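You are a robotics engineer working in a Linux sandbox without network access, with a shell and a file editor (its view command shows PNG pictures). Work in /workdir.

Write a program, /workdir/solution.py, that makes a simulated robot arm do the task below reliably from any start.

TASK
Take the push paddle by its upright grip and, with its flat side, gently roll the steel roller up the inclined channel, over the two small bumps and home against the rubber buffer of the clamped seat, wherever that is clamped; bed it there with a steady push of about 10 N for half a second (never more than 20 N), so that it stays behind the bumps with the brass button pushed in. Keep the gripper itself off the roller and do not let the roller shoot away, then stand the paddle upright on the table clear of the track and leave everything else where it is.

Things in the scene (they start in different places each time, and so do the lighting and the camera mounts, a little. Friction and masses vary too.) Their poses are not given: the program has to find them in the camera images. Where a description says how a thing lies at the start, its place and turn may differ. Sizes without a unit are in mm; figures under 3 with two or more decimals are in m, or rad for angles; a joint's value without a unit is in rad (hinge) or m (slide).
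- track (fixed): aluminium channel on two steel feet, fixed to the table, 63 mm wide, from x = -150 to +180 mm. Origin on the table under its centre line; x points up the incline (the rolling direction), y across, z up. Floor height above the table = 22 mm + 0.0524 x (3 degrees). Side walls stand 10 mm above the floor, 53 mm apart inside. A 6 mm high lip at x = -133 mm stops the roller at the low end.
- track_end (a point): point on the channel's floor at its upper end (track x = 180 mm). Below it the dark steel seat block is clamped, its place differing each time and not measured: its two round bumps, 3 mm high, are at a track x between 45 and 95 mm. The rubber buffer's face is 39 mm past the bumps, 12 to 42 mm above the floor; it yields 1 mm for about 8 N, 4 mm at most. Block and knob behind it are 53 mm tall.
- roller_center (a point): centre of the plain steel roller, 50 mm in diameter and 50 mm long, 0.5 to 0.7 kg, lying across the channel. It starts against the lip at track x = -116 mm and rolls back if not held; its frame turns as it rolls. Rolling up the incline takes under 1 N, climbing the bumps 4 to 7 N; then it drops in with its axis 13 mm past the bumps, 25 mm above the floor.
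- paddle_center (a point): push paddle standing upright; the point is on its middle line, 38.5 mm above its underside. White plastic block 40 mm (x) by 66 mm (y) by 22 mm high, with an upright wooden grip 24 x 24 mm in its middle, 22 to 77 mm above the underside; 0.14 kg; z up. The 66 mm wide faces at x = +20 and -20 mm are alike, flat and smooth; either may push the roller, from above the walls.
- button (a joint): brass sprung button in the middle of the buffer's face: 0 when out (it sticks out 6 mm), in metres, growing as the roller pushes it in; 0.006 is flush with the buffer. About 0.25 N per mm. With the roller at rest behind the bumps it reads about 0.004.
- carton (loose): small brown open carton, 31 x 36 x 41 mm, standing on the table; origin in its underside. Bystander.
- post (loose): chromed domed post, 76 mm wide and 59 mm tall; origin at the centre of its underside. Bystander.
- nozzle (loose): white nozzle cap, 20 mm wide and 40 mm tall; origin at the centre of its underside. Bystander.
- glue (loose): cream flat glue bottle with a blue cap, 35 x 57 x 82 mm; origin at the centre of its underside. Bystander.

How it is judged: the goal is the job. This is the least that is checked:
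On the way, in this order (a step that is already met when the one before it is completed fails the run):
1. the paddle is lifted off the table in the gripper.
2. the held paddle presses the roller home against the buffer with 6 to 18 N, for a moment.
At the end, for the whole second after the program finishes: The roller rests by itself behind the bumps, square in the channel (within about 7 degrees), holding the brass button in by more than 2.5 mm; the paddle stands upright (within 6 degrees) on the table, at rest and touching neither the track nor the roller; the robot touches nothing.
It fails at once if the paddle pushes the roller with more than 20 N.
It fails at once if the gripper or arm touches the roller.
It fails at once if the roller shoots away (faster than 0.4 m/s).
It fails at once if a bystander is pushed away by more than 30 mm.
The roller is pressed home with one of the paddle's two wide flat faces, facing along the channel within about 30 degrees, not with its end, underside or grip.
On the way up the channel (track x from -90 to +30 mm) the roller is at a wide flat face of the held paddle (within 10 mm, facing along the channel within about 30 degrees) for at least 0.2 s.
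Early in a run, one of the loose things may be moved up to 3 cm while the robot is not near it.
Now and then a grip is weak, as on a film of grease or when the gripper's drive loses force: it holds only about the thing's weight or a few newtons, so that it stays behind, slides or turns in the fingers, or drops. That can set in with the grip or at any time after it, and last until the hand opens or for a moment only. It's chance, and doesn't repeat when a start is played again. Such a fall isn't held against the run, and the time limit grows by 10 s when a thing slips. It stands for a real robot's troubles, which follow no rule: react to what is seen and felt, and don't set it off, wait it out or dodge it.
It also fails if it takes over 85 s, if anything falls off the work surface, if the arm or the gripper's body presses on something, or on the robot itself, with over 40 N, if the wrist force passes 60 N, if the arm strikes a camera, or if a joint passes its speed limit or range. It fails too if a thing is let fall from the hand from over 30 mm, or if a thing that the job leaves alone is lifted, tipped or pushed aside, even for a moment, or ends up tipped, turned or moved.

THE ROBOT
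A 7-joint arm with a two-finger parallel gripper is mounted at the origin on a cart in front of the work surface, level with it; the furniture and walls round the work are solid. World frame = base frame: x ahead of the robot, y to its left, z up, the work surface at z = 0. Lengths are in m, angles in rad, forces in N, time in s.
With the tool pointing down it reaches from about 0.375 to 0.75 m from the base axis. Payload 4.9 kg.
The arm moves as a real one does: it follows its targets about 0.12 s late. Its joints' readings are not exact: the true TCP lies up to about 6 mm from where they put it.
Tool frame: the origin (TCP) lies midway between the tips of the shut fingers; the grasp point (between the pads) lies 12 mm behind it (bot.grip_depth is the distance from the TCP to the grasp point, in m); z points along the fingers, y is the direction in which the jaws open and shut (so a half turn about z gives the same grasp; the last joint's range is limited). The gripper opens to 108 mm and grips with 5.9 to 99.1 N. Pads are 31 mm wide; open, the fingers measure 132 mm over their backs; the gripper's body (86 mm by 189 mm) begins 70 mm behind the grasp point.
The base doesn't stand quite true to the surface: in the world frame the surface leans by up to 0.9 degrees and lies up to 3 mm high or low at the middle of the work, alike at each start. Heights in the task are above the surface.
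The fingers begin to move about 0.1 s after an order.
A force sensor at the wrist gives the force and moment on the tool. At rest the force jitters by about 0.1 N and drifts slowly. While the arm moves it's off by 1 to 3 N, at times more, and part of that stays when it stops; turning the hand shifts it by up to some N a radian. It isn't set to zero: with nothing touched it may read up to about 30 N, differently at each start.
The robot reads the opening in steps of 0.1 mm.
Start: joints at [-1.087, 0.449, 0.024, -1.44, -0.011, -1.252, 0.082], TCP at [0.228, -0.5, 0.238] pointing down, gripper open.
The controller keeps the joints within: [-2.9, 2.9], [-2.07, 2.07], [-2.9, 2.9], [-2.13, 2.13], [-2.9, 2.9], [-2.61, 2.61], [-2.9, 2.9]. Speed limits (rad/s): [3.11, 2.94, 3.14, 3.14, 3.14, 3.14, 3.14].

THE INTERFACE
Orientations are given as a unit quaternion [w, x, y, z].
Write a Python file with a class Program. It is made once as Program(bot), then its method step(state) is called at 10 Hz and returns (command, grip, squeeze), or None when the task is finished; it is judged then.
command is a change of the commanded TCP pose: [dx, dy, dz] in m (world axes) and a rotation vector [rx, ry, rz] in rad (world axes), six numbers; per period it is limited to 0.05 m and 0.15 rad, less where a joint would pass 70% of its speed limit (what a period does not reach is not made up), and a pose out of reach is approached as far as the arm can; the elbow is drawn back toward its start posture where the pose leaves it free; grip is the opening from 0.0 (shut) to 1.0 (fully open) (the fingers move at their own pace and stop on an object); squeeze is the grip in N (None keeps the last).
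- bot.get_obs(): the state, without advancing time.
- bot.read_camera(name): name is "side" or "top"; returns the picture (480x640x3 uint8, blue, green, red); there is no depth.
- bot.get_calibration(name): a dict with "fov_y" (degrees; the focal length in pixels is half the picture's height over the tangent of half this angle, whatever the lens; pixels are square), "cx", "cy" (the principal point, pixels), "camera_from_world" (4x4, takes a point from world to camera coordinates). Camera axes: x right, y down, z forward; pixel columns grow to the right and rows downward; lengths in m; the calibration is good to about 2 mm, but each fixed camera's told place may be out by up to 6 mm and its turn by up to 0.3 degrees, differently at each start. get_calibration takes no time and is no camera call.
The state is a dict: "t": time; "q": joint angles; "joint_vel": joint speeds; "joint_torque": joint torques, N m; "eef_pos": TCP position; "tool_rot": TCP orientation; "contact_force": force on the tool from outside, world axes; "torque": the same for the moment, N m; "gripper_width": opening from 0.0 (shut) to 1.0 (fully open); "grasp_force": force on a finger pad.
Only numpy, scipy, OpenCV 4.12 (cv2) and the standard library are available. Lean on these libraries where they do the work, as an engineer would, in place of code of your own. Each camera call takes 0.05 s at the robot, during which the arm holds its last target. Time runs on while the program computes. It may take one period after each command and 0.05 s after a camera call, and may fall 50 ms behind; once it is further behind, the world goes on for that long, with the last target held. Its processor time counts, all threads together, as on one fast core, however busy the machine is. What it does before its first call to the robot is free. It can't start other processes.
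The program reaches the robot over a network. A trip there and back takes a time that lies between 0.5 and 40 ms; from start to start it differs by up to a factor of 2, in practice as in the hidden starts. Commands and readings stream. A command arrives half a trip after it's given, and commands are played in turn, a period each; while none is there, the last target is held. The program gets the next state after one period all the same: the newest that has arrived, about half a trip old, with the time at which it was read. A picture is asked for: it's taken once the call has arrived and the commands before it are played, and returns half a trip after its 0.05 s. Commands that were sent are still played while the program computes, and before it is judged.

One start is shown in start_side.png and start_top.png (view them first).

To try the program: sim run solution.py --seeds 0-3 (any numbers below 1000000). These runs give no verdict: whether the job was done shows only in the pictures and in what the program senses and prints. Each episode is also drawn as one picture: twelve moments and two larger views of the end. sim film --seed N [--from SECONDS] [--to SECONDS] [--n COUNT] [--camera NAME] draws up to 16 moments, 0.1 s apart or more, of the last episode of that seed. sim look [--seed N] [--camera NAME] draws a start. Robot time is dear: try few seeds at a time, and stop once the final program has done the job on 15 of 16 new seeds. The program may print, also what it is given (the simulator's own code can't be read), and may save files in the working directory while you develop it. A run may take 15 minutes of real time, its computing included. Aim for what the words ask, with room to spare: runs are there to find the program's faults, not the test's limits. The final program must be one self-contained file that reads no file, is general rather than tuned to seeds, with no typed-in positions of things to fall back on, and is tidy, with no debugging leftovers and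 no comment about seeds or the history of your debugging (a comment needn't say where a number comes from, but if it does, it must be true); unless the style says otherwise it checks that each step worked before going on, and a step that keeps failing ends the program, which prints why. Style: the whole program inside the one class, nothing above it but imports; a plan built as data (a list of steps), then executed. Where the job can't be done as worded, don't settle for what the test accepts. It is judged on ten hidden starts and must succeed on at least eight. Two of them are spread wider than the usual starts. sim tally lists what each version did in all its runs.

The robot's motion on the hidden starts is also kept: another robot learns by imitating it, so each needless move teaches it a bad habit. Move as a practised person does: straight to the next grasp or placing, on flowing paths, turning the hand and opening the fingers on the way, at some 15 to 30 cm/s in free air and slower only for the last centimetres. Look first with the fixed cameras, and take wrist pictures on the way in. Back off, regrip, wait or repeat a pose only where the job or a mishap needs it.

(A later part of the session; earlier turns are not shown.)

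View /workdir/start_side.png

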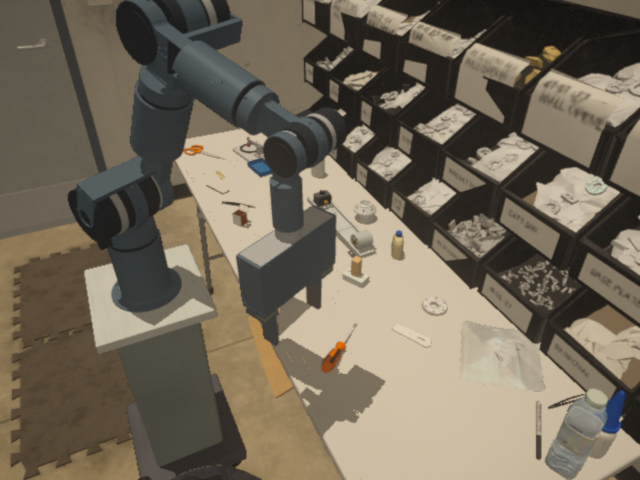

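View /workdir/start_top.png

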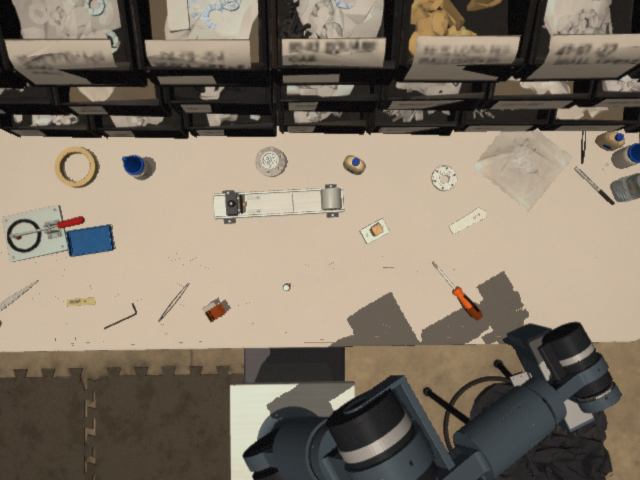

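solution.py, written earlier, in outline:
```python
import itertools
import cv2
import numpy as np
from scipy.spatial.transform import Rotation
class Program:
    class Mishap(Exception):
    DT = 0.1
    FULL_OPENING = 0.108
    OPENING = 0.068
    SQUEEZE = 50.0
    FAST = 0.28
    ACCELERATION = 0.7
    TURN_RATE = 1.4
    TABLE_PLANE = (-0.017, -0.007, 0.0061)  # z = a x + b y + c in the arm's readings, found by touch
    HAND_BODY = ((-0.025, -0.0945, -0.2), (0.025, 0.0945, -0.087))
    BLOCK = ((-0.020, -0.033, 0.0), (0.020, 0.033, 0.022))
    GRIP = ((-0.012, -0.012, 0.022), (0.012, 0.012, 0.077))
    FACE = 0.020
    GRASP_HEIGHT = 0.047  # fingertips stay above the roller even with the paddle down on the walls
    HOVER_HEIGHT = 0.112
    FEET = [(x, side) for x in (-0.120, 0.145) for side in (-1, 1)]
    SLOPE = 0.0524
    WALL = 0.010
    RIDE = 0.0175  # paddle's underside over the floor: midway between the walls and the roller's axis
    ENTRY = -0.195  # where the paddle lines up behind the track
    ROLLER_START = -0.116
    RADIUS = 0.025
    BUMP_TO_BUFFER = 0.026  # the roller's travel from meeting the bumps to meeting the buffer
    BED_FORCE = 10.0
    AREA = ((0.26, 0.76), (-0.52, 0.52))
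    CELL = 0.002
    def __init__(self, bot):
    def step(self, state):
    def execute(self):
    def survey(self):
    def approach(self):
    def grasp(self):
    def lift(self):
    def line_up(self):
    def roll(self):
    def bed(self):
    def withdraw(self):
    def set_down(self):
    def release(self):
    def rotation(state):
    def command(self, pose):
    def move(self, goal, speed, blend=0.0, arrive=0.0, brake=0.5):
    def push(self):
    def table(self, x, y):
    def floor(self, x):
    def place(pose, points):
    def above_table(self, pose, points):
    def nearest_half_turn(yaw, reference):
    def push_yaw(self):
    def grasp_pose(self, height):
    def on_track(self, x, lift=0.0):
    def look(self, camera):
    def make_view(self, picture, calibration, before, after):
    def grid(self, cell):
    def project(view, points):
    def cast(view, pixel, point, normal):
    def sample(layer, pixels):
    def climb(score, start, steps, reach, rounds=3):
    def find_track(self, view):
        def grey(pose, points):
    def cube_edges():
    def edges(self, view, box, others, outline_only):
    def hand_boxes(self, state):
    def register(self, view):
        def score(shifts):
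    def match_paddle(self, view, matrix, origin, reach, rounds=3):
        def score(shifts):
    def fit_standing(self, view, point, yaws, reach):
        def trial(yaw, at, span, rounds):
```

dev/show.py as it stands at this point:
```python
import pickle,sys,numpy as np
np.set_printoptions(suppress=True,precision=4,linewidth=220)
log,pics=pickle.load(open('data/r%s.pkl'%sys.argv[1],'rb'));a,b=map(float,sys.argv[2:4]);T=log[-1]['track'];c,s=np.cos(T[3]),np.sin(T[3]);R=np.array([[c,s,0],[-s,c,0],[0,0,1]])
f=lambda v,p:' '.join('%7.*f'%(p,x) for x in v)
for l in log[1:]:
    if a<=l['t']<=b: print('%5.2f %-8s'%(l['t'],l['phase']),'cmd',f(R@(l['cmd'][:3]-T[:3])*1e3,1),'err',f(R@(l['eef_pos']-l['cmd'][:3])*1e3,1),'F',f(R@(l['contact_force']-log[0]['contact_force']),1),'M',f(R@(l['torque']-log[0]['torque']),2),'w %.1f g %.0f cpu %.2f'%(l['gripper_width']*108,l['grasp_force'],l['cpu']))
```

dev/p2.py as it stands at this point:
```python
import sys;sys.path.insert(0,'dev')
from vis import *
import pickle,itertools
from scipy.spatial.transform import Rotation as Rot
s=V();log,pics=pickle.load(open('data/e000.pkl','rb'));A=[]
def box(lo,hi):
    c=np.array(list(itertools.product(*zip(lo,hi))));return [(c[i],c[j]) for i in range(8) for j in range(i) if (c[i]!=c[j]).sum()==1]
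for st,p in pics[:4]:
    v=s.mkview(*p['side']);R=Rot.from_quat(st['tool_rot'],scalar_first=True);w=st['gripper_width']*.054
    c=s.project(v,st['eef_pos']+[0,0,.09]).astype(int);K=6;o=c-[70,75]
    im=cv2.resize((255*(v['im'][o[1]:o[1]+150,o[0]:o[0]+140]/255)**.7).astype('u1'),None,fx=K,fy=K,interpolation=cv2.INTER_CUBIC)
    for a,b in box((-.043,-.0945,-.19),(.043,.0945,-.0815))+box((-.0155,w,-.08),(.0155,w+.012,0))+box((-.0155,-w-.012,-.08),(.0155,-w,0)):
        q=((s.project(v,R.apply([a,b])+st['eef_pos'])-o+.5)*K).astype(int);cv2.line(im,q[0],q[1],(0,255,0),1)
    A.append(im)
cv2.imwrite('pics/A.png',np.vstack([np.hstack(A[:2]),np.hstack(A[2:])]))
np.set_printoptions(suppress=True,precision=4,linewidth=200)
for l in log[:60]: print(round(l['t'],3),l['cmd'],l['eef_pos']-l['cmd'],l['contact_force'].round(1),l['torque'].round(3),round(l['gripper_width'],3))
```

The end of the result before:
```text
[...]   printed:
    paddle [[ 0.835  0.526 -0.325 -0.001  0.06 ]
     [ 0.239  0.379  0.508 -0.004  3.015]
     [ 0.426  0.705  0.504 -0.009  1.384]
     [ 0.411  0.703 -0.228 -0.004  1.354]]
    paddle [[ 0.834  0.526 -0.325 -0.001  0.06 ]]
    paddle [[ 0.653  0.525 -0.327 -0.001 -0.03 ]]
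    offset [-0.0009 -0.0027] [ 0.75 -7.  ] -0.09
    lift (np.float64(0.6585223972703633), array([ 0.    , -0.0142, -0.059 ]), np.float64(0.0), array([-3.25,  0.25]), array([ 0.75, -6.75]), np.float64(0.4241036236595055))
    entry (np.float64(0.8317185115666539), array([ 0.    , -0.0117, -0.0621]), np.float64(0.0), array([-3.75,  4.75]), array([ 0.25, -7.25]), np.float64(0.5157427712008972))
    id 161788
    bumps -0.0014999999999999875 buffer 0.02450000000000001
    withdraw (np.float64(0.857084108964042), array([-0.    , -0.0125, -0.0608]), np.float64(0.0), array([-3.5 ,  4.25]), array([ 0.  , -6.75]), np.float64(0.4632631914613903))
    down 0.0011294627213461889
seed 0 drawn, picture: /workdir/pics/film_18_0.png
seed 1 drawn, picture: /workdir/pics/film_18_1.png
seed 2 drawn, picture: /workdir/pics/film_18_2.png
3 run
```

```bash
cd /workdir; python3 dev/show.py 268150 0 30; cat > dev/ov.py <<'E'
import sys;sys.path.insert(0,'.')
from solution import *
import pickle
s=Program(None);A=[]
for id in sys.argv[1:]:
    log,pics=pickle.load(open('data/r%s.pkl'%id,'rb'));row=[]
    for ph,a in pics:
        if a[1]['fov_y']<45:continue
        v=s.make_view(*a);s.register(v);st=v['state'];c=s.project(v,st['eef_pos']).astype(int);K=4;o=c-[45,60]
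        im=cv2.resize(a[0][o[1]:o[1]+115,o[0]:o[0]+90],None,fx=K,fy=K,interpolation=cv2.INTER_CUBIC);B=s.hand_boxes(st)
        for k,b in enumerate(B):
            for p in s.edges(v,b,B[:k]+B[k+1:],True)[0]: cv2.circle(im,((p-o+.5)*K).astype(int),1,(0,255,0),-1)
        cv2.putText(im,ph,(3,14),0,.5,(0,0,255));row.append(im)
    A.append(np.hstack(row))
w=max(a.shape[1] for a in A)
cv2.imwrite('pics/A.png',np.vstack([np.pad(a,((0,0),(0,w-a.shape[1]),(0,0))) for a in A]))
E
python3 dev/ov.py 211586 268150 161788
```

View /workdir/pics/A.png

View /workdir/pics/film_18_1.png

```text
 0.33 approach cmd  -492.7   415.6   240.0 err    -4.5     4.3     2.0 F    -0.4     0.4     0.6 M    0.05    0.05    0.01 w 108.0 g 0 cpu 0.00
 0.42 approach cmd  -483.2   406.3   235.7 err   -10.5    10.3     4.4 F    -0.7     0.8     0.9 M    0.10    0.08   -0.01 w 108.0 g 0 cpu 0.00
 0.53 approach cmd  -468.9   392.4   229.2 err   -16.1    15.8     6.8 F     0.6     0.8     0.8 M    0.08    0.07    0.02 w 108.0 g 0 cpu 0.00
 0.62 approach cmd  -449.8   373.8   220.5 err   -21.9    21.2     9.7 F     0.3     1.0     0.1 M    0.07    0.07   -0.00 w 108.0 g 0 cpu 0.00
 0.72 approach cmd  -430.7   355.3   211.9 err   -23.4    22.4    10.6 F    -0.2     0.5    -2.1 M    0.04    0.02   -0.00 w 108.0 g 0 cpu 0.00
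 0.82 approach cmd  -411.6   336.7   203.2 err   -23.4    22.2    10.9 F    -0.0     0.4    -0.4 M    0.00    0.01   -0.01 w 108.0 g 0 cpu 0.00
 0.93 approach cmd  -392.5   318.1   194.6 err   -23.4    22.0    11.1 F     0.2     1.0    -1.0 M    0.01    0.01   -0.01 w 108.0 g 0 cpu 0.00
 1.02 approach cmd  -373.4   299.6   186.0 err   -23.3    22.0    11.1 F    -0.2     0.7     0.1 M    0.01    0.01    0.01 w 108.0 g 0 cpu 0.00
 1.12 approach cmd  -354.3   281.0   177.3 err   -23.3    22.1    11.1 F     0.0     0.7    -0.4 M    0.01   -0.00    0.02 w 108.0 g 0 cpu 0.00
 1.23 approach cmd  -335.3   262.4   168.7 err   -23.4    22.4    11.2 F     0.3     1.0     0.2 M    0.01    0.01   -0.01 w 108.0 g 0 cpu 0.00
 1.32 approach cmd  -316.2   243.8   160.0 err   -23.4    22.4    11.6 F     0.1    -0.4     0.7 M    0.01    0.00    0.02 w 108.0 g 0 cpu 0.05
 1.48 approach cmd  -297.1   225.3   151.4 err   -18.0    17.4     9.8 F    -0.0    -0.0     0.8 M    0.07    0.04    0.02 w 108.0 g 0 cpu 0.00
 1.58 approach cmd  -278.0   206.7   142.8 err   -23.4    22.1    11.8 F     0.5     0.9    -0.9 M    0.07    0.07    0.01 w 108.0 g 0 cpu 0.00
 1.68 approach cmd  -259.4   188.6   134.3 err   -23.4    22.2    11.8 F     0.2     0.6     0.1 M    0.01    0.00    0.01 w 108.0 g 0 cpu 0.00
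 1.78 approach cmd  -244.2   173.8   127.5 err   -19.7    18.8    10.3 F     1.2     0.5     0.5 M   -0.04   -0.03    0.01 w 108.0 g 0 cpu 0.00
 1.88 approach cmd  -232.4   162.3   122.1 err   -15.2    14.8     8.3 F     1.5     0.0     1.1 M   -0.03   -0.03    0.02 w 108.0 g 0 cpu 0.00
 1.98 approach cmd  -224.0   154.1   118.3 err   -10.6    11.0     6.2 F     0.6    -0.1     0.2 M   -0.05   -0.02    0.01 w 108.0 g 0 cpu 0.00
 2.08 grasp    cmd  -219.0   149.3   116.1 err    -6.1     7.5     3.9 F     1.2    -1.1    -0.3 M   -0.02   -0.05    0.01 w 108.0 g 0 cpu 0.05
 2.25 grasp    cmd  -218.7   147.0   109.3 err    -0.0     2.2     6.8 F     0.6    -0.8     0.3 M   -0.00   -0.04    0.02 w 108.0 g 0 cpu 0.00
 2.35 grasp    cmd  -223.8   148.7   100.6 err     3.9    -1.5    10.9 F     0.5    -0.4     1.0 M   -0.01   -0.01    0.01 w 108.0 g 0 cpu 0.00
 2.45 grasp    cmd  -225.2   149.2    86.1 err     1.6    -1.9    16.6 F    -0.8     0.0     1.1 M    0.00    0.04    0.01 w 108.0 g 0 cpu 0.00
 2.55 grasp    cmd  -226.1   149.5    71.2 err     0.2    -0.8    18.2 F     0.3     0.1    -0.3 M    0.02    0.04    0.02 w 108.0 g 0 cpu 0.00
 2.65 grasp    cmd  -226.8   149.8    59.1 err     0.0    -0.1    15.4 F     0.3    -0.4     0.6 M    0.01    0.04    0.01 w 108.0 g 0 cpu 0.00
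 2.75 grasp    cmd  -227.2   150.0    52.0 err    -0.0     0.5     9.8 F    -0.2     0.0     0.4 M    0.00    0.01    0.02 w 108.0 g 0 cpu 0.00
 2.85 grasp    cmd  -227.3   150.0    50.5 err    -0.4     0.9     3.1 F    -0.1    -0.2    -0.6 M    0.01    0.03    0.01 w 108.0 g 0 cpu 0.00
 2.95 grasp    cmd  -227.3   150.0    50.5 err    -0.6     0.7     0.5 F     0.1     0.5    -0.3 M    0.03    0.02    0.01 w 108.0 g 0 cpu 0.00
 3.05 grasp    cmd  -227.3   150.0    50.5 err    -0.5     0.2     0.4 F    -0.1     0.0     0.1 M    0.01    0.02    0.01 w 100.8 g 0 cpu 0.00
 3.15 grasp    cmd  -227.3   150.0    50.5 err    -0.3     0.2     0.5 F     0.2    -0.1     0.3 M    0.00    0.00    0.02 w 88.2 g 0 cpu 0.00
 3.25 grasp    cmd  -227.3   150.0    50.5 err    -0.1     0.2     0.5 F     0.3    -0.2     0.1 M    0.00    0.02    0.00 w 75.1 g 0 cpu 0.00
 3.35 grasp    cmd  -227.3   150.0    50.5 err    -0.2     0.0     0.5 F    -0.1     0.2     0.2 M    0.01    0.02   -0.00 w 61.9 g 0 cpu 0.00
 3.45 grasp    cmd  -227.3   150.0    50.5 err    -0.2    -0.1     0.3 F     0.3     0.1     0.2 M    0.01    0.02    0.01 w 48.6 g 0 cpu 0.00
 3.55 grasp    cmd  -227.3   150.0    50.5 err    -0.2    -0.1     0.2 F     0.3    -0.1     0.2 M    0.01    0.01    0.01 w 35.4 g 0 cpu 0.00
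 3.65 lift     cmd  -227.3   150.0    50.5 err    -0.3    -0.1     0.3 F    -0.0     0.1     4.1 M    0.19    0.00    0.01 w 23.9 g 50 cpu 0.00
 3.75 lift     cmd  -227.3   150.0    57.5 err    -0.1     0.1    -6.4 F     0.1    -0.7    -2.3 M    0.01    0.02    0.01 w 23.9 g 50 cpu 0.00
 3.85 lift     cmd  -227.3   150.0    69.1 err     0.4     1.0   -13.6 F     0.5    -0.3    -3.2 M    0.03   -0.00    0.02 w 23.9 g 50 cpu 0.00
 3.95 lift     cmd  -227.3   150.0    75.6 err    -0.0     0.3    -9.9 F    -0.0     1.2    -2.9 M    0.01    0.03    0.02 w 23.9 g 50 cpu 0.00
 4.05 line up  cmd  -227.3   150.0    76.5 err    -0.6    -0.8    -2.2 F     0.6    -0.3    -0.3 M    0.01    0.02    0.03 w 23.9 g 50 cpu 0.03
 4.21 line up  cmd  -225.8   143.2    77.1 err    -1.7     6.1     0.1 F    -0.2     0.6    -1.7 M    0.11   -0.02   -0.01 w 23.9 g 50 cpu 0.00
 4.31 line up  cmd  -222.9   129.5    77.3 err    -3.6    14.8     0.6 F    -0.7     0.1    -1.8 M    0.15    0.06    0.01 w 23.9 g 50 cpu 0.00
 4.41 line up  cmd  -219.8   115.3    77.4 err    -3.9    17.0     0.8 F     0.4     0.8     0.2 M    0.05    0.02   -0.01 w 23.9 g 50 cpu 0.00
 4.51 line up  cmd  -216.7   101.1    77.5 err    -3.6    17.1     0.7 F     0.9    -0.1    -0.8 M    0.02   -0.01   -0.02 w 23.9 g 50 cpu 0.00
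 4.61 line up  cmd  -213.7    86.8    77.6 err    -3.6    17.3     0.6 F    -0.4    -1.1    -0.5 M    0.02    0.02   -0.04 w 23.9 g 50 cpu 0.00
 4.71 line up  cmd  -210.6    72.6    77.7 err    -3.6    17.3     0.5 F    -1.9    -0.8    -1.8 M    0.03    0.00   -0.04 w 23.9 g 50 cpu 0.00
 4.81 line up  cmd  -207.5    58.3    77.8 err    -3.6    17.4     0.5 F     0.3     0.0    -0.8 M    0.04    0.02   -0.06 w 23.9 g 50 cpu 0.00
 4.91 line up  cmd  -204.5    44.1    77.9 err    -3.6    17.4     0.5 F    -0.0     0.2    -1.8 M    0.06    0.02   -0.06 w 23.9 g 50 cpu 0.00
 5.01 line up  cmd  -201.4    29.9    78.0 err    -3.6    17.4     0.5 F     0.1     0.6    -0.6 M    0.04    0.02   -0.08 w 23.9 g 50 cpu 0.00
 5.11 line up  cmd  -198.4    15.6    78.1 err    -3.6    17.4     0.5 F     0.5    -0.3    -1.4 M    0.04    0.03   -0.09 w 23.9 g 50 cpu 0.00
 5.21 line up  cmd  -196.2     5.5    78.1 err    -2.7    13.6     0.4 F     0.7    -0.9    -1.6 M   -0.01    0.00   -0.10 w 23.9 g 50 cpu 0.00
 5.31 roll     cmd  -195.0     0.2    78.2 err    -0.9     7.8     0.1 F     0.7    -0.3    -1.4 M   -0.04    0.00   -0.06 w 23.9 g 50 cpu 0.04
 5.47 roll     cmd  -187.9    -1.5    78.5 err    -6.5     2.2    -0.4 F    -0.2    -0.2    -1.5 M    0.03    0.09   -0.10 w 23.9 g 50 cpu 0.00
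 5.57 roll     cmd  -177.9    -0.7    79.0 err   -11.7     0.5    -0.8 F    -0.1    -1.5    -0.7 M    0.06    0.11   -0.09 w 23.9 g 50 cpu 0.00
 5.67 roll     cmd  -169.0    -0.0    79.4 err   -11.5    -0.5    -0.9 F    -0.2    -0.5    -1.8 M    0.04    0.03   -0.09 w 23.9 g 50 cpu 0.00
 5.77 roll     cmd  -165.0    -0.0    79.6 err    -6.1    -0.2    -0.1 F     1.4    -0.1    -1.6 M    0.05   -0.06   -0.10 w 23.9 g 50 cpu 0.00
 5.87 roll     cmd  -161.0    -0.0    79.8 err    -4.4    -0.5     0.4 F     0.6    -0.5    -1.2 M    0.05   -0.00   -0.09 w 23.9 g 50 cpu 0.00
 5.97 roll     cmd  -157.0    -0.0    80.0 err    -4.8    -0.3     0.2 F     0.4     0.5    -1.6 M    0.05    0.03   -0.09 w 23.9 g 50 cpu 0.00
 6.07 roll     cmd  -153.0    -0.0    80.2 err    -5.1     0.0    -0.1 F    -0.2    -0.5    -0.9 M    0.05    0.03   -0.09 w 23.9 g 50 cpu 0.00
 6.17 roll     cmd  -153.0    -0.0    80.2 err    -1.7     0.0     0.1 F     0.5    -0.2    -1.4 M    0.05   -0.01   -0.09 w 23.9 g 50 cpu 0.00
 6.27 roll     cmd  -146.0    -0.0    80.5 err    -6.6     0.2    -0.3 F    -0.8     0.2    -1.1 M    0.09    0.30   -0.10 w 23.9 g 50 cpu 0.00
 6.37 roll     cmd  -136.0    -0.0    81.0 err   -12.1     0.1    -0.5 F    -1.7     0.1    -1.8 M    0.05    0.47   -0.09 w 23.9 g 50 cpu 0.00
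 6.47 roll     cmd  -126.0    -0.0    81.5 err   -12.7     0.2    -0.6 F    -0.7    -0.2    -1.8 M    0.06    0.23   -0.09 w 23.9 g 50 cpu 0.00
 6.57 roll     cmd  -116.0    -0.0    82.0 err   -11.9    -0.1    -0.4 F     0.6     0.0    -1.2 M    0.06    0.13   -0.10 w 23.9 g 50 cpu 0.00
 6.67 roll     cmd  -106.0    -0.0    82.5 err   -11.6    -0.3    -0.3 F    -0.5     0.3    -0.8 M    0.04    0.13   -0.11 w 23.9 g 50 cpu 0.00
 6.77 roll     cmd   -96.0    -0.0    83.0 err   -11.8    -0.2    -0.3 F    -0.6    -0.1    -0.9 M    0.05    0.17   -0.12 w 23.9 g 50 cpu 0.00
 6.87 roll     cmd   -86.1    -0.0    83.4 err   -12.0    -0.1    -0.4 F     0.2    -1.0    -1.4 M    0.05    0.18   -0.10 w 23.9 g 50 cpu 0.00
 6.97 roll     cmd   -76.1    -0.0    83.9 err   -12.1    -0.1    -0.4 F     0.4     0.5    -0.6 M    0.04    0.18   -0.11 w 23.9 g 50 cpu 0.00
 7.07 roll     cmd   -66.1    -0.0    84.4 err   -12.1    -0.1    -0.4 F    -0.8    -0.5    -1.2 M    0.04    0.18   -0.12 w 23.9 g 50 cpu 0.00
 7.17 roll     cmd   -56.1     0.0    84.9 err   -12.2    -0.1    -0.4 F     0.8     0.0    -1.6 M    0.05    0.18   -0.12 w 23.9 g 50 cpu 0.00
 7.27 roll     cmd   -46.1    -0.0    85.4 err   -12.2    -0.1    -0.4 F    -1.0    -0.1    -1.5 M    0.05    0.18   -0.13 w 23.9 g 50 cpu 0.00
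 7.37 roll     cmd   -36.1     0.0    85.9 err   -12.2    -0.1    -0.4 F    -0.4     0.5    -0.7 M    0.03    0.18   -0.11 w 23.9 g 50 cpu 0.00
 7.47 roll     cmd   -26.1    -0.0    86.4 err   -12.2    -0.1    -0.5 F    -0.8    -0.6    -0.4 M    0.04    0.18   -0.11 w 23.9 g 50 cpu 0.00
 7.57 roll     cmd   -16.6    -0.0    86.8 err   -11.8    -0.1    -0.4 F    -0.4     0.3    -1.5 M    0.04    0.16   -0.11 w 23.9 g 50 cpu 0.00
 7.67 roll     cmd    -9.0     0.0    87.2 err    -9.8    -0.1    -0.3 F    -0.9     0.2    -1.4 M    0.05    0.08   -0.10 w 23.9 g 50 cpu 0.00
 7.77 roll     cmd    -3.5     0.0    87.5 err    -7.3    -0.1    -0.2 F    -0.2    -0.2    -0.5 M    0.04    0.05   -0.09 w 23.9 g 50 cpu 0.00
 7.87 roll     cmd    -0.5     0.0    87.6 err    -4.3     0.0    -0.1 F     0.7     0.0    -1.5 M    0.05    0.03   -0.09 w 23.9 g 50 cpu 0.00
 7.97 roll     cmd     1.0     0.0    87.7 err    -2.4     0.4    -0.1 F     0.3    -0.7    -1.1 M    0.05    0.05   -0.11 w 23.9 g 50 cpu 0.00
 8.07 roll     cmd     2.5     0.0    87.7 err    -2.3     0.4     0.2 F     0.5     0.1    -1.3 M    0.06    0.14   -0.11 w 23.9 g 50 cpu 0.00
 8.17 roll     cmd     4.0     0.0    87.8 err    -2.5    -0.0     0.6 F    -0.3    -0.4    -1.2 M    0.06    0.18   -0.11 w 23.9 g 50 cpu 0.00
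 8.27 roll     cmd     5.5    -0.0    87.9 err    -2.4    -0.2     0.6 F    -0.1     0.0    -1.3 M    0.05    0.17   -0.10 w 23.9 g 50 cpu 0.00
 8.37 roll     cmd     7.0    -0.0    88.0 err    -2.2    -0.2     0.3 F    -0.2     0.1    -1.0 M    0.05    0.16   -0.11 w 23.9 g 50 cpu 0.00
 8.47 roll     cmd     8.5    -0.0    88.0 err    -2.1    -0.2     0.2 F    -0.1    -0.3    -1.5 M    0.04    0.15   -0.10 w 23.9 g 50 cpu 0.00
 8.57 roll     cmd    10.0    -0.0    88.1 err    -2.1    -0.1     0.1 F    -0.1    -0.1    -1.4 M    0.05    0.16   -0.11 w 23.9 g 50 cpu 0.00
 8.67 roll     cmd    11.5    -0.0    88.2 err    -2.0    -0.1     0.1 F     0.1     0.0    -1.4 M    0.05    0.16   -0.11 w 23.9 g 50 cpu 0.00
 8.77 roll     cmd    13.0    -0.0    88.3 err    -2.0    -0.1     0.1 F    -0.2    -0.5    -1.3 M    0.05    0.17   -0.10 w 23.9 g 50 cpu 0.00
 8.87 roll     cmd    14.5    -0.0    88.3 err    -2.0    -0.1     0.1 F    -0.3     0.1    -1.1 M    0.05    0.17   -0.10 w 23.9 g 50 cpu 0.00
 8.97 roll     cmd    16.0    -0.0    88.4 err    -2.0    -0.0     0.1 F    -0.3    -0.1    -1.4 M    0.05    0.15   -0.10 w 23.9 g 50 cpu 0.00
 9.07 roll     cmd    17.5     0.0    88.5 err    -2.0    -0.0     0.0 F    -0.1    -0.3    -1.4 M    0.04    0.17   -0.10 w 23.9 g 50 cpu 0.00
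 9.17 roll     cmd    19.0     0.0    88.5 err    -2.5    -0.1     0.1 F    -3.6    -0.2    -0.5 M    0.04    0.99   -0.13 w 23.9 g 50 cpu 0.00
 9.27 roll     cmd    20.5     0.0    88.6 err    -3.4    -0.0     0.3 F    -5.8    -0.4     0.0 M    0.05    1.67   -0.11 w 23.9 g 50 cpu 0.00
 9.37 roll     cmd    22.0     0.0    88.7 err    -3.5     0.0     0.3 F    -4.9    -0.1    -0.2 M    0.06    1.32   -0.11 w 23.9 g 50 cpu 0.00
 9.47 roll     cmd    23.5     0.0    88.8 err    -2.9    -0.0     0.2 F    -3.1    -0.2    -0.7 M    0.05    0.97   -0.11 w 23.9 g 50 cpu 0.00
 9.57 roll     cmd    25.0     0.0    88.8 err    -2.1    -0.0     0.1 F    -1.8    -0.4    -0.6 M    0.05    0.64   -0.11 w 23.9 g 50 cpu 0.00
 9.67 roll     cmd    26.5     0.0    88.9 err    -1.6    -0.0    -0.0 F    -1.3    -0.5    -1.0 M    0.03    0.42   -0.12 w 23.9 g 50 cpu 0.00
 9.77 bed      cmd    28.0     0.0    89.0 err    -1.5    -0.0    -0.0 F    -0.6    -0.3    -0.7 M    0.03    0.29   -0.11 w 23.9 g 50 cpu 0.00
 9.87 bed      cmd    28.0     0.0    89.0 err    -0.1    -0.0     0.1 F    -0.0    -0.3    -1.3 M    0.04    0.12   -0.09 w 23.9 g 50 cpu 0.00
 9.97 bed      cmd    28.0     0.0    89.0 err     0.4    -0.1     0.1 F     0.2     0.0    -1.6 M    0.05    0.07   -0.10 w 23.9 g 50 cpu 0.00
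10.07 bed      cmd    28.5     0.0    89.0 err    -0.4    -0.0     0.1 F     0.0    -0.2    -1.5 M    0.05    0.12   -0.10 w 23.9 g 50 cpu 0.00
10.17 bed      cmd    29.0    -0.0    89.0 err    -0.8    -0.0     0.1 F    -0.2    -0.1    -1.0 M    0.06    0.18   -0.09 w 23.9 g 50 cpu 0.00
10.27 bed      cmd    29.5    -0.0    89.1 err    -0.8    -0.0     0.1 F    -0.2    -0.4    -1.3 M    0.05    0.11   -0.09 w 23.9 g 50 cpu 0.00
10.37 bed      cmd    30.0     0.0    89.1 err    -0.7    -0.0     0.1 F     0.2    -0.3    -1.3 M    0.06    0.05   -0.10 w 23.9 g 50 cpu 0.00
10.47 bed      cmd    30.5    -0.0    89.1 err    -0.6    -0.0     0.1 F     0.3    -0.4    -1.3 M    0.05    0.03   -0.10 w 23.9 g 50 cpu 0.00
10.57 bed      cmd    31.0    -0.0    89.1 err    -0.7    -0.0     0.1 F     0.4    -0.3    -1.5 M    0.04    0.04   -0.08 w 23.9 g 50 cpu 0.00
10.67 bed      cmd    31.5     0.0    89.2 err    -0.7    -0.0     0.1 F     0.4    -0.3    -1.3 M    0.05    0.02   -0.09 w 23.9 g 50 cpu 0.00
10.77 bed      cmd    32.0    -0.0    89.2 err    -0.7    -0.0     0.1 F     0.3    -0.3    -1.5 M    0.05    0.04   -0.10 w 23.9 g 50 cpu 0.00
10.87 bed      cmd    32.5    -0.0    89.2 err    -0.8    -0.0     0.1 F     0.4    -0.2    -1.3 M    0.05    0.03   -0.09 w 23.9 g 50 cpu 0.00
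10.97 bed      cmd    33.0     0.0    89.2 err    -0.8    -0.0     0.1 F     0.4    -0.4    -1.1 M    0.04    0.03   -0.09 w 23.9 g 50 cpu 0.00
11.07 bed      cmd    33.5     0.0    89.3 err    -0.8    -0.0     0.1 F     0.5    -0.3    -1.3 M    0.05    0.03   -0.09 w 23.9 g 50 cpu 0.00
11.17 bed      cmd    34.0    -0.0    89.3 err    -0.8    -0.0     0.1 F     0.2    -0.5    -1.4 M    0.05    0.05   -0.10 w 23.9 g 50 cpu 0.00
11.27 bed      cmd    34.5     0.0    89.3 err    -0.8    -0.0     0.1 F     0.2    -0.4    -1.5 M    0.05    0.02   -0.10 w 23.9 g 50 cpu 0.00
11.37 bed      cmd    35.0     0.0    89.3 err    -0.8    -0.0     0.1 F     0.3    -0.5    -1.3 M    0.05    0.04   -0.09 w 23.9 g 50 cpu 0.00
11.47 bed      cmd    35.5    -0.0    89.3 err    -0.8    -0.0     0.1 F     0.1    -0.6    -1.5 M    0.05    0.04   -0.10 w 23.9 g 50 cpu 0.00
11.57 bed      cmd    36.0     0.0    89.4 err    -0.8    -0.0     0.1 F     0.2    -0.3    -1.6 M    0.04    0.04   -0.09 w 23.9 g 50 cpu 0.00
11.67 bed      cmd    36.5     0.0    89.4 err    -0.8    -0.0     0.1 F    -0.0    -0.1    -1.6 M    0.06    0.03   -0.10 w 23.9 g 50 cpu 0.00
11.77 bed      cmd    37.0    -0.0    89.4 err    -0.8    -0.0     0.1 F     0.2    -0.4    -1.4 M    0.04    0.04   -0.09 w 23.9 g 50 cpu 0.00
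11.87 bed      cmd    37.5    -0.0    89.4 err    -0.8    -0.0     0.1 F     0.2    -0.1    -1.3 M    0.04    0.04   -0.10 w 23.9 g 50 cpu 0.00
11.97 bed      cmd    38.0     0.0    89.5 err    -0.8    -0.0     0.1 F    -0.1    -0.4    -1.4 M    0.04    0.04   -0.09 w 23.9 g 50 cpu 0.00
12.07 bed      cmd    38.5    -0.0    89.5 err    -0.8    -0.0     0.1 F     0.0    -0.4    -1.5 M    0.05    0.03   -0.09 w 23.9 g 50 cpu 0.00
12.17 bed      cmd    39.0    -0.0    89.5 err    -0.8    -0.0     0.1 F     0.2    -0.3    -1.6 M    0.04    0.04   -0.10 w 23.9 g 50 cpu 0.00
12.27 bed      cmd    39.5     0.0    89.5 err    -0.8    -0.0     0.1 F     0.4    -0.3    -1.5 M    0.05    0.03   -0.08 w 23.9 g 50 cpu 0.00
12.37 bed      cmd    40.0    -0.0    89.6 err    -0.8    -0.0     0.1 F     0.2    -0.2    -1.4 M    0.05    0.03   -0.10 w 23.9 g 50 cpu 0.00
12.47 bed      cmd    40.5    -0.0    89.6 err    -0.8    -0.0     0.1 F     0.3    -0.2    -1.0 M    0.05    0.03   -0.10 w 23.9 g 50 cpu 0.00
12.57 bed      cmd    41.0     0.0    89.6 err    -0.9    -0.0     0.1 F    -0.3    -0.3    -0.9 M    0.05    0.20   -0.08 w 23.9 g 50 cpu 0.00
12.67 bed      cmd    41.5    -0.0    89.6 err    -1.1    -0.1     0.2 F    -1.1    -0.2    -0.7 M    0.04    0.42   -0.09 w 23.9 g 50 cpu 0.00
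12.77 bed      cmd    42.0    -0.0    89.7 err    -1.3    -0.0     0.2 F    -1.9     0.1    -0.5 M    0.06    0.61   -0.07 w 23.9 g 50 cpu 0.00
12.87 bed      cmd    42.5     0.0    89.7 err    -1.2    -0.0     0.2 F    -2.0    -0.3    -0.9 M    0.07    0.66   -0.08 w 23.9 g 50 cpu 0.00
12.97 bed      cmd    43.0     0.0    89.7 err    -1.1    -0.0     0.2 F    -2.1    -0.3    -0.6 M    0.05    0.72   -0.08 w 23.9 g 50 cpu 0.00
13.07 bed      cmd    43.5    -0.0    89.7 err    -1.1    -0.0     0.2 F    -2.7    -0.3    -0.5 M    0.05    0.84   -0.08 w 23.9 g 50 cpu 0.00
13.17 bed      cmd    43.8    -0.0    89.7 err    -1.2    -0.0     0.2 F    -4.1    -0.2    -0.2 M    0.05    1.26   -0.09 w 23.9 g 50 cpu 0.00
13.27 bed      cmd    44.0    -0.0    89.8 err    -1.2     0.0     0.2 F    -5.0    -0.4    -0.4 M    0.03    1.49   -0.09 w 23.9 g 50 cpu 0.00
13.37 bed      cmd    44.2     0.0    89.8 err    -1.4     0.0     0.2 F    -5.6    -0.5    -0.3 M    0.01    1.62   -0.09 w 23.9 g 50 cpu 0.00
13.47 bed      cmd    44.4     0.0    89.8 err    -1.4     0.0     0.2 F    -6.0    -0.4    -0.4 M    0.03    1.70   -0.08 w 23.9 g 50 cpu 0.00
13.57 bed      cmd    44.5     0.0    89.8 err    -1.6    -0.0     0.2 F    -6.3    -0.4    -0.5 M    0.02    1.77   -0.07 w 23.9 g 50 cpu 0.00
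13.67 bed      cmd    44.7    -0.0    89.8 err    -1.7     0.0     0.2 F    -6.5    -0.6    -0.6 M    0.02    1.86   -0.10 w 23.9 g 50 cpu 0.00
13.77 bed      cmd    44.8     0.0    89.8 err    -1.7     0.0     0.2 F    -6.7    -0.5    -0.7 M    0.01    1.92   -0.07 w 23.9 g 50 cpu 0.00
13.87 bed      cmd    44.9    -0.0    89.8 err    -1.8     0.0     0.3 F    -6.8    -0.6    -0.8 M    0.00    1.99   -0.08 w 23.9 g 50 cpu 0.00
13.97 bed      cmd    45.0    -0.0    89.8 err    -1.9     0.0     0.2 F    -7.2    -0.4    -1.0 M    0.01    2.05   -0.08 w 23.9 g 50 cpu 0.00
14.07 bed      cmd    45.1     0.0    89.8 err    -1.9     0.1     0.3 F    -7.4    -0.4    -0.8 M    0.01    2.10   -0.08 w 23.9 g 50 cpu 0.00
14.17 bed      cmd    45.2     0.0    89.8 err    -2.0     0.0     0.2 F    -7.6    -0.6    -0.8 M    0.01    2.16   -0.09 w 23.9 g 50 cpu 0.00
14.27 bed      cmd    45.3     0.0    89.8 err    -2.1     0.1     0.3 F    -7.7    -0.6    -1.0 M    0.00    2.19   -0.09 w 23.9 g 50 cpu 0.00
14.37 bed      cmd    45.4     0.0    89.8 err    -2.1     0.1     0.3 F    -7.8    -0.5    -1.0 M   -0.00    2.24   -0.08 w 23.9 g 50 cpu 0.00
14.47 bed      cmd    45.5    -0.0    89.8 err    -2.1     0.1     0.3 F    -7.9    -0.4    -1.2 M    0.00    2.26   -0.09 w 23.9 g 50 cpu 0.00
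14.57 withdraw cmd    45.5    -0.0    89.8 err    -2.2     0.1     0.3 F    -8.2    -0.3    -1.0 M   -0.01    2.31   -0.08 w 23.9 g 50 cpu 0.00
14.67 withdraw cmd    39.2     0.0    92.7 err     4.1     0.1    -2.5 F    -5.8    -1.2    -2.4 M   -0.15    1.77   -0.11 w 23.9 g 50 cpu 0.00
14.77 withdraw cmd    31.9     0.0    96.0 err     9.1     0.6    -4.7 F     0.9    -0.4    -2.2 M    0.06    0.08   -0.09 w 23.9 g 50 cpu 0.00
14.87 withdraw cmd    26.2     0.0    98.5 err     8.5     0.3    -4.1 F     0.2    -0.0    -0.9 M    0.06    0.03   -0.09 w 23.9 g 50 cpu 0.00
14.97 withdraw cmd    25.5     0.0    98.9 err     3.0    -0.1    -1.2 F    -0.4    -0.1    -0.8 M    0.05    0.10   -0.10 w 23.9 g 50 cpu 0.04
15.13 withdraw cmd    17.8     0.0    98.8 err     7.2    -0.1     0.2 F     1.0    -0.1    -1.3 M    0.04   -0.06   -0.08 w 23.9 g 50 cpu 0.00
15.23 withdraw cmd     3.2     0.0    98.2 err    16.5    -0.2     0.9 F     2.2     0.2    -1.9 M    0.05   -0.13   -0.09 w 23.9 g 50 cpu 0.00
15.33 withdraw cmd   -18.5     0.0    97.2 err    24.8    -0.6     2.0 F     1.3    -0.4    -1.6 M    0.04   -0.10   -0.09 w 23.9 g 50 cpu 0.00
15.43 withdraw cmd   -46.5     0.0    95.8 err    32.1    -0.6     2.5 F     1.0     0.7    -0.1 M    0.05   -0.08   -0.09 w 23.9 g 50 cpu 0.00
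15.53 withdraw cmd   -74.4     0.0    94.3 err    33.8    -0.6     2.6 F     1.7     0.1    -1.1 M    0.04   -0.01   -0.08 w 23.9 g 50 cpu 0.00
15.63 withdraw cmd  -102.4     0.0    92.9 err    33.3    -0.3     2.6 F     0.4     0.6    -1.7 M    0.07    0.04   -0.09 w 23.9 g 50 cpu 0.00
15.73 withdraw cmd  -130.3     0.0    91.5 err    32.9    -0.2     2.6 F     1.7    -0.2    -2.6 M    0.06    0.03   -0.08 w 23.9 g 50 cpu 0.00
15.83 withdraw cmd  -153.4    -0.0    90.3 err    28.4    -0.1     2.4 F    -0.6    -0.4    -1.8 M    0.05    0.09   -0.09 w 23.9 g 50 cpu 0.00
15.93 set down cmd  -171.4    -0.0    89.4 err    21.9     0.3     1.9 F    -0.1    -0.6    -0.7 M    0.05    0.13   -0.09 w 23.9 g 50 cpu 0.00
16.03 set down cmd  -187.3     6.7    88.1 err    18.3    -5.6     1.8 F    -0.2    -0.5    -1.3 M   -0.04    0.09   -0.09 w 23.9 g 50 cpu 0.00
16.13 set down cmd  -200.6    19.8    86.4 err    15.6   -13.2     1.8 F    -0.2     0.6    -1.5 M    0.00    0.08   -0.09 w 23.9 g 50 cpu 0.00
16.23 set down cmd  -210.5    39.1    84.5 err    12.1   -21.3     1.4 F     1.0    -1.4    -1.8 M   -0.09    0.09   -0.08 w 23.9 g 50 cpu 0.00
16.33 set down cmd  -216.4    64.1    82.4 err     7.5   -28.4     1.4 F    -0.2    -1.4    -0.6 M   -0.06    0.11   -0.10 w 23.9 g 50 cpu 0.00
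16.43 set down cmd  -219.8    90.9    80.2 err     3.7   -31.7     1.7 F     0.4    -0.9    -1.3 M    0.01    0.08   -0.09 w 23.9 g 50 cpu 0.00
16.53 set down cmd  -222.6   112.7    78.5 err     2.2   -27.9     2.0 F     0.5     1.1    -2.1 M    0.12    0.05   -0.09 w 23.9 g 50 cpu 0.00
16.63 set down cmd  -224.7   129.6    77.2 err     1.3   -22.1     2.2 F     0.5     0.3    -1.5 M    0.14    0.04   -0.10 w 23.9 g 50 cpu 0.00
16.73 set down cmd  -226.2   141.6    76.2 err     0.6   -16.1     1.9 F     1.3    -0.0    -1.6 M    0.15    0.03   -0.10 w 23.9 g 50 cpu 0.00
16.83 set down cmd  -227.1   148.6    70.3 err    -0.2   -10.3     6.3 F     0.8    -0.0    -1.7 M    0.16    0.03   -0.09 w 23.9 g 50 cpu 0.00
16.93 set down cmd  -227.2   149.8    60.6 err    -1.0    -4.0    11.5 F     0.3     0.1     0.1 M    0.16    0.04   -0.09 w 23.9 g 50 cpu 0.00
17.03 set down cmd  -227.3   150.0    54.6 err    -0.8    -1.6     9.4 F     0.3    -0.4    -1.2 M    0.07    0.04   -0.08 w 23.9 g 50 cpu 0.00
17.13 set down cmd  -227.3   150.0    54.5 err    -0.0    -0.2     1.8 F     1.1    -0.1    -2.2 M    0.05    0.01   -0.09 w 23.9 g 50 cpu 0.00
17.23 set down cmd  -227.3   150.0    53.9 err    -0.1     0.3     0.0 F     0.6    -0.3    -1.7 M    0.07    0.02   -0.08 w 23.9 g 50 cpu 0.00
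17.33 set down cmd  -227.3   150.0    53.3 err    -0.5    -0.0     0.6 F     0.4    -0.1    -1.6 M    0.04    0.03   -0.10 w 23.9 g 50 cpu 0.00
17.43 set down cmd  -227.3   150.0    52.7 err    -0.4    -0.3     1.1 F     0.5    -0.3    -1.2 M    0.06    0.03   -0.09 w 23.9 g 50 cpu 0.00
17.53 set down cmd  -227.3   150.0    52.1 err    -0.4    -0.3     1.3 F     0.5    -0.5    -1.4 M    0.05    0.02   -0.10 w 23.9 g 50 cpu 0.00
17.63 set down cmd  -227.3   150.0    51.5 err    -0.3    -0.2     1.1 F     0.5    -0.2    -1.4 M    0.06    0.01   -0.11 w 23.9 g 50 cpu 0.00
17.73 set down cmd  -227.3   150.0    50.9 err    -0.2    -0.1     1.0 F     0.8    -0.4    -1.3 M    0.04    0.02   -0.10 w 23.9 g 50 cpu 0.00
17.83 release  cmd  -227.3   150.0    50.3 err    -0.3    -0.3     1.1 F     1.6    -1.6     9.0 M    0.02   -0.34   -0.12 w 23.9 g 50 cpu 0.00
17.93 release  cmd  -227.3   150.0    50.3 err    -0.3    -0.5     1.0 F     2.1    -1.8    13.9 M    0.14   -0.52   -0.15 w 23.9 g 50 cpu 0.00
18.03 release  cmd  -227.3   150.0    50.3 err    -0.3    -0.2     0.5 F     0.8    -0.3     0.1 M    0.04    0.05   -0.08 w 31.1 g 0 cpu 0.00
18.13 release  cmd  -227.3   150.0    50.3 err    -0.2     0.0     0.1 F     0.6    -0.3     0.1 M    0.04    0.04   -0.09 w 43.6 g 0 cpu 0.02
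18.29 release  cmd  -227.3   150.0    57.3 err    -0.0     0.4    -6.7 F     0.3    -0.7    -0.7 M    0.02    0.06   -0.10 w 64.1 g 0 cpu 0.00
18.39 release  cmd  -227.3   150.0    71.3 err     0.7     1.5   -16.0 F     0.3    -0.9    -1.4 M    0.06    0.03   -0.09 w 67.5 g 0 cpu 0.00
18.49 release  cmd  -227.3   150.0    91.1 err     0.6     0.9   -23.0 F     1.1     0.5    -0.2 M    0.04    0.02   -0.09 w 67.9 g 0 cpu 0.00
18.59 release  cmd  -227.3   150.0   105.9 err     0.2     0.1   -19.7 F     1.3     0.1    -0.2 M    0.07    0.03   -0.08 w 67.9 g 0 cpu 0.00
18.69 release  cmd  -227.3   150.0   115.7 err    -0.1    -0.6   -13.1 F    -0.3    -0.5     1.2 M    0.04    0.03   -0.09 w 67.9 g 0 cpu 0.00
18.79 release  cmd  -227.3   150.0   120.3 err    -0.2    -0.8    -6.6 F     1.0     0.0     1.2 M    0.06    0.02   -0.10 w 67.9 g 0 cpu 0.02
```

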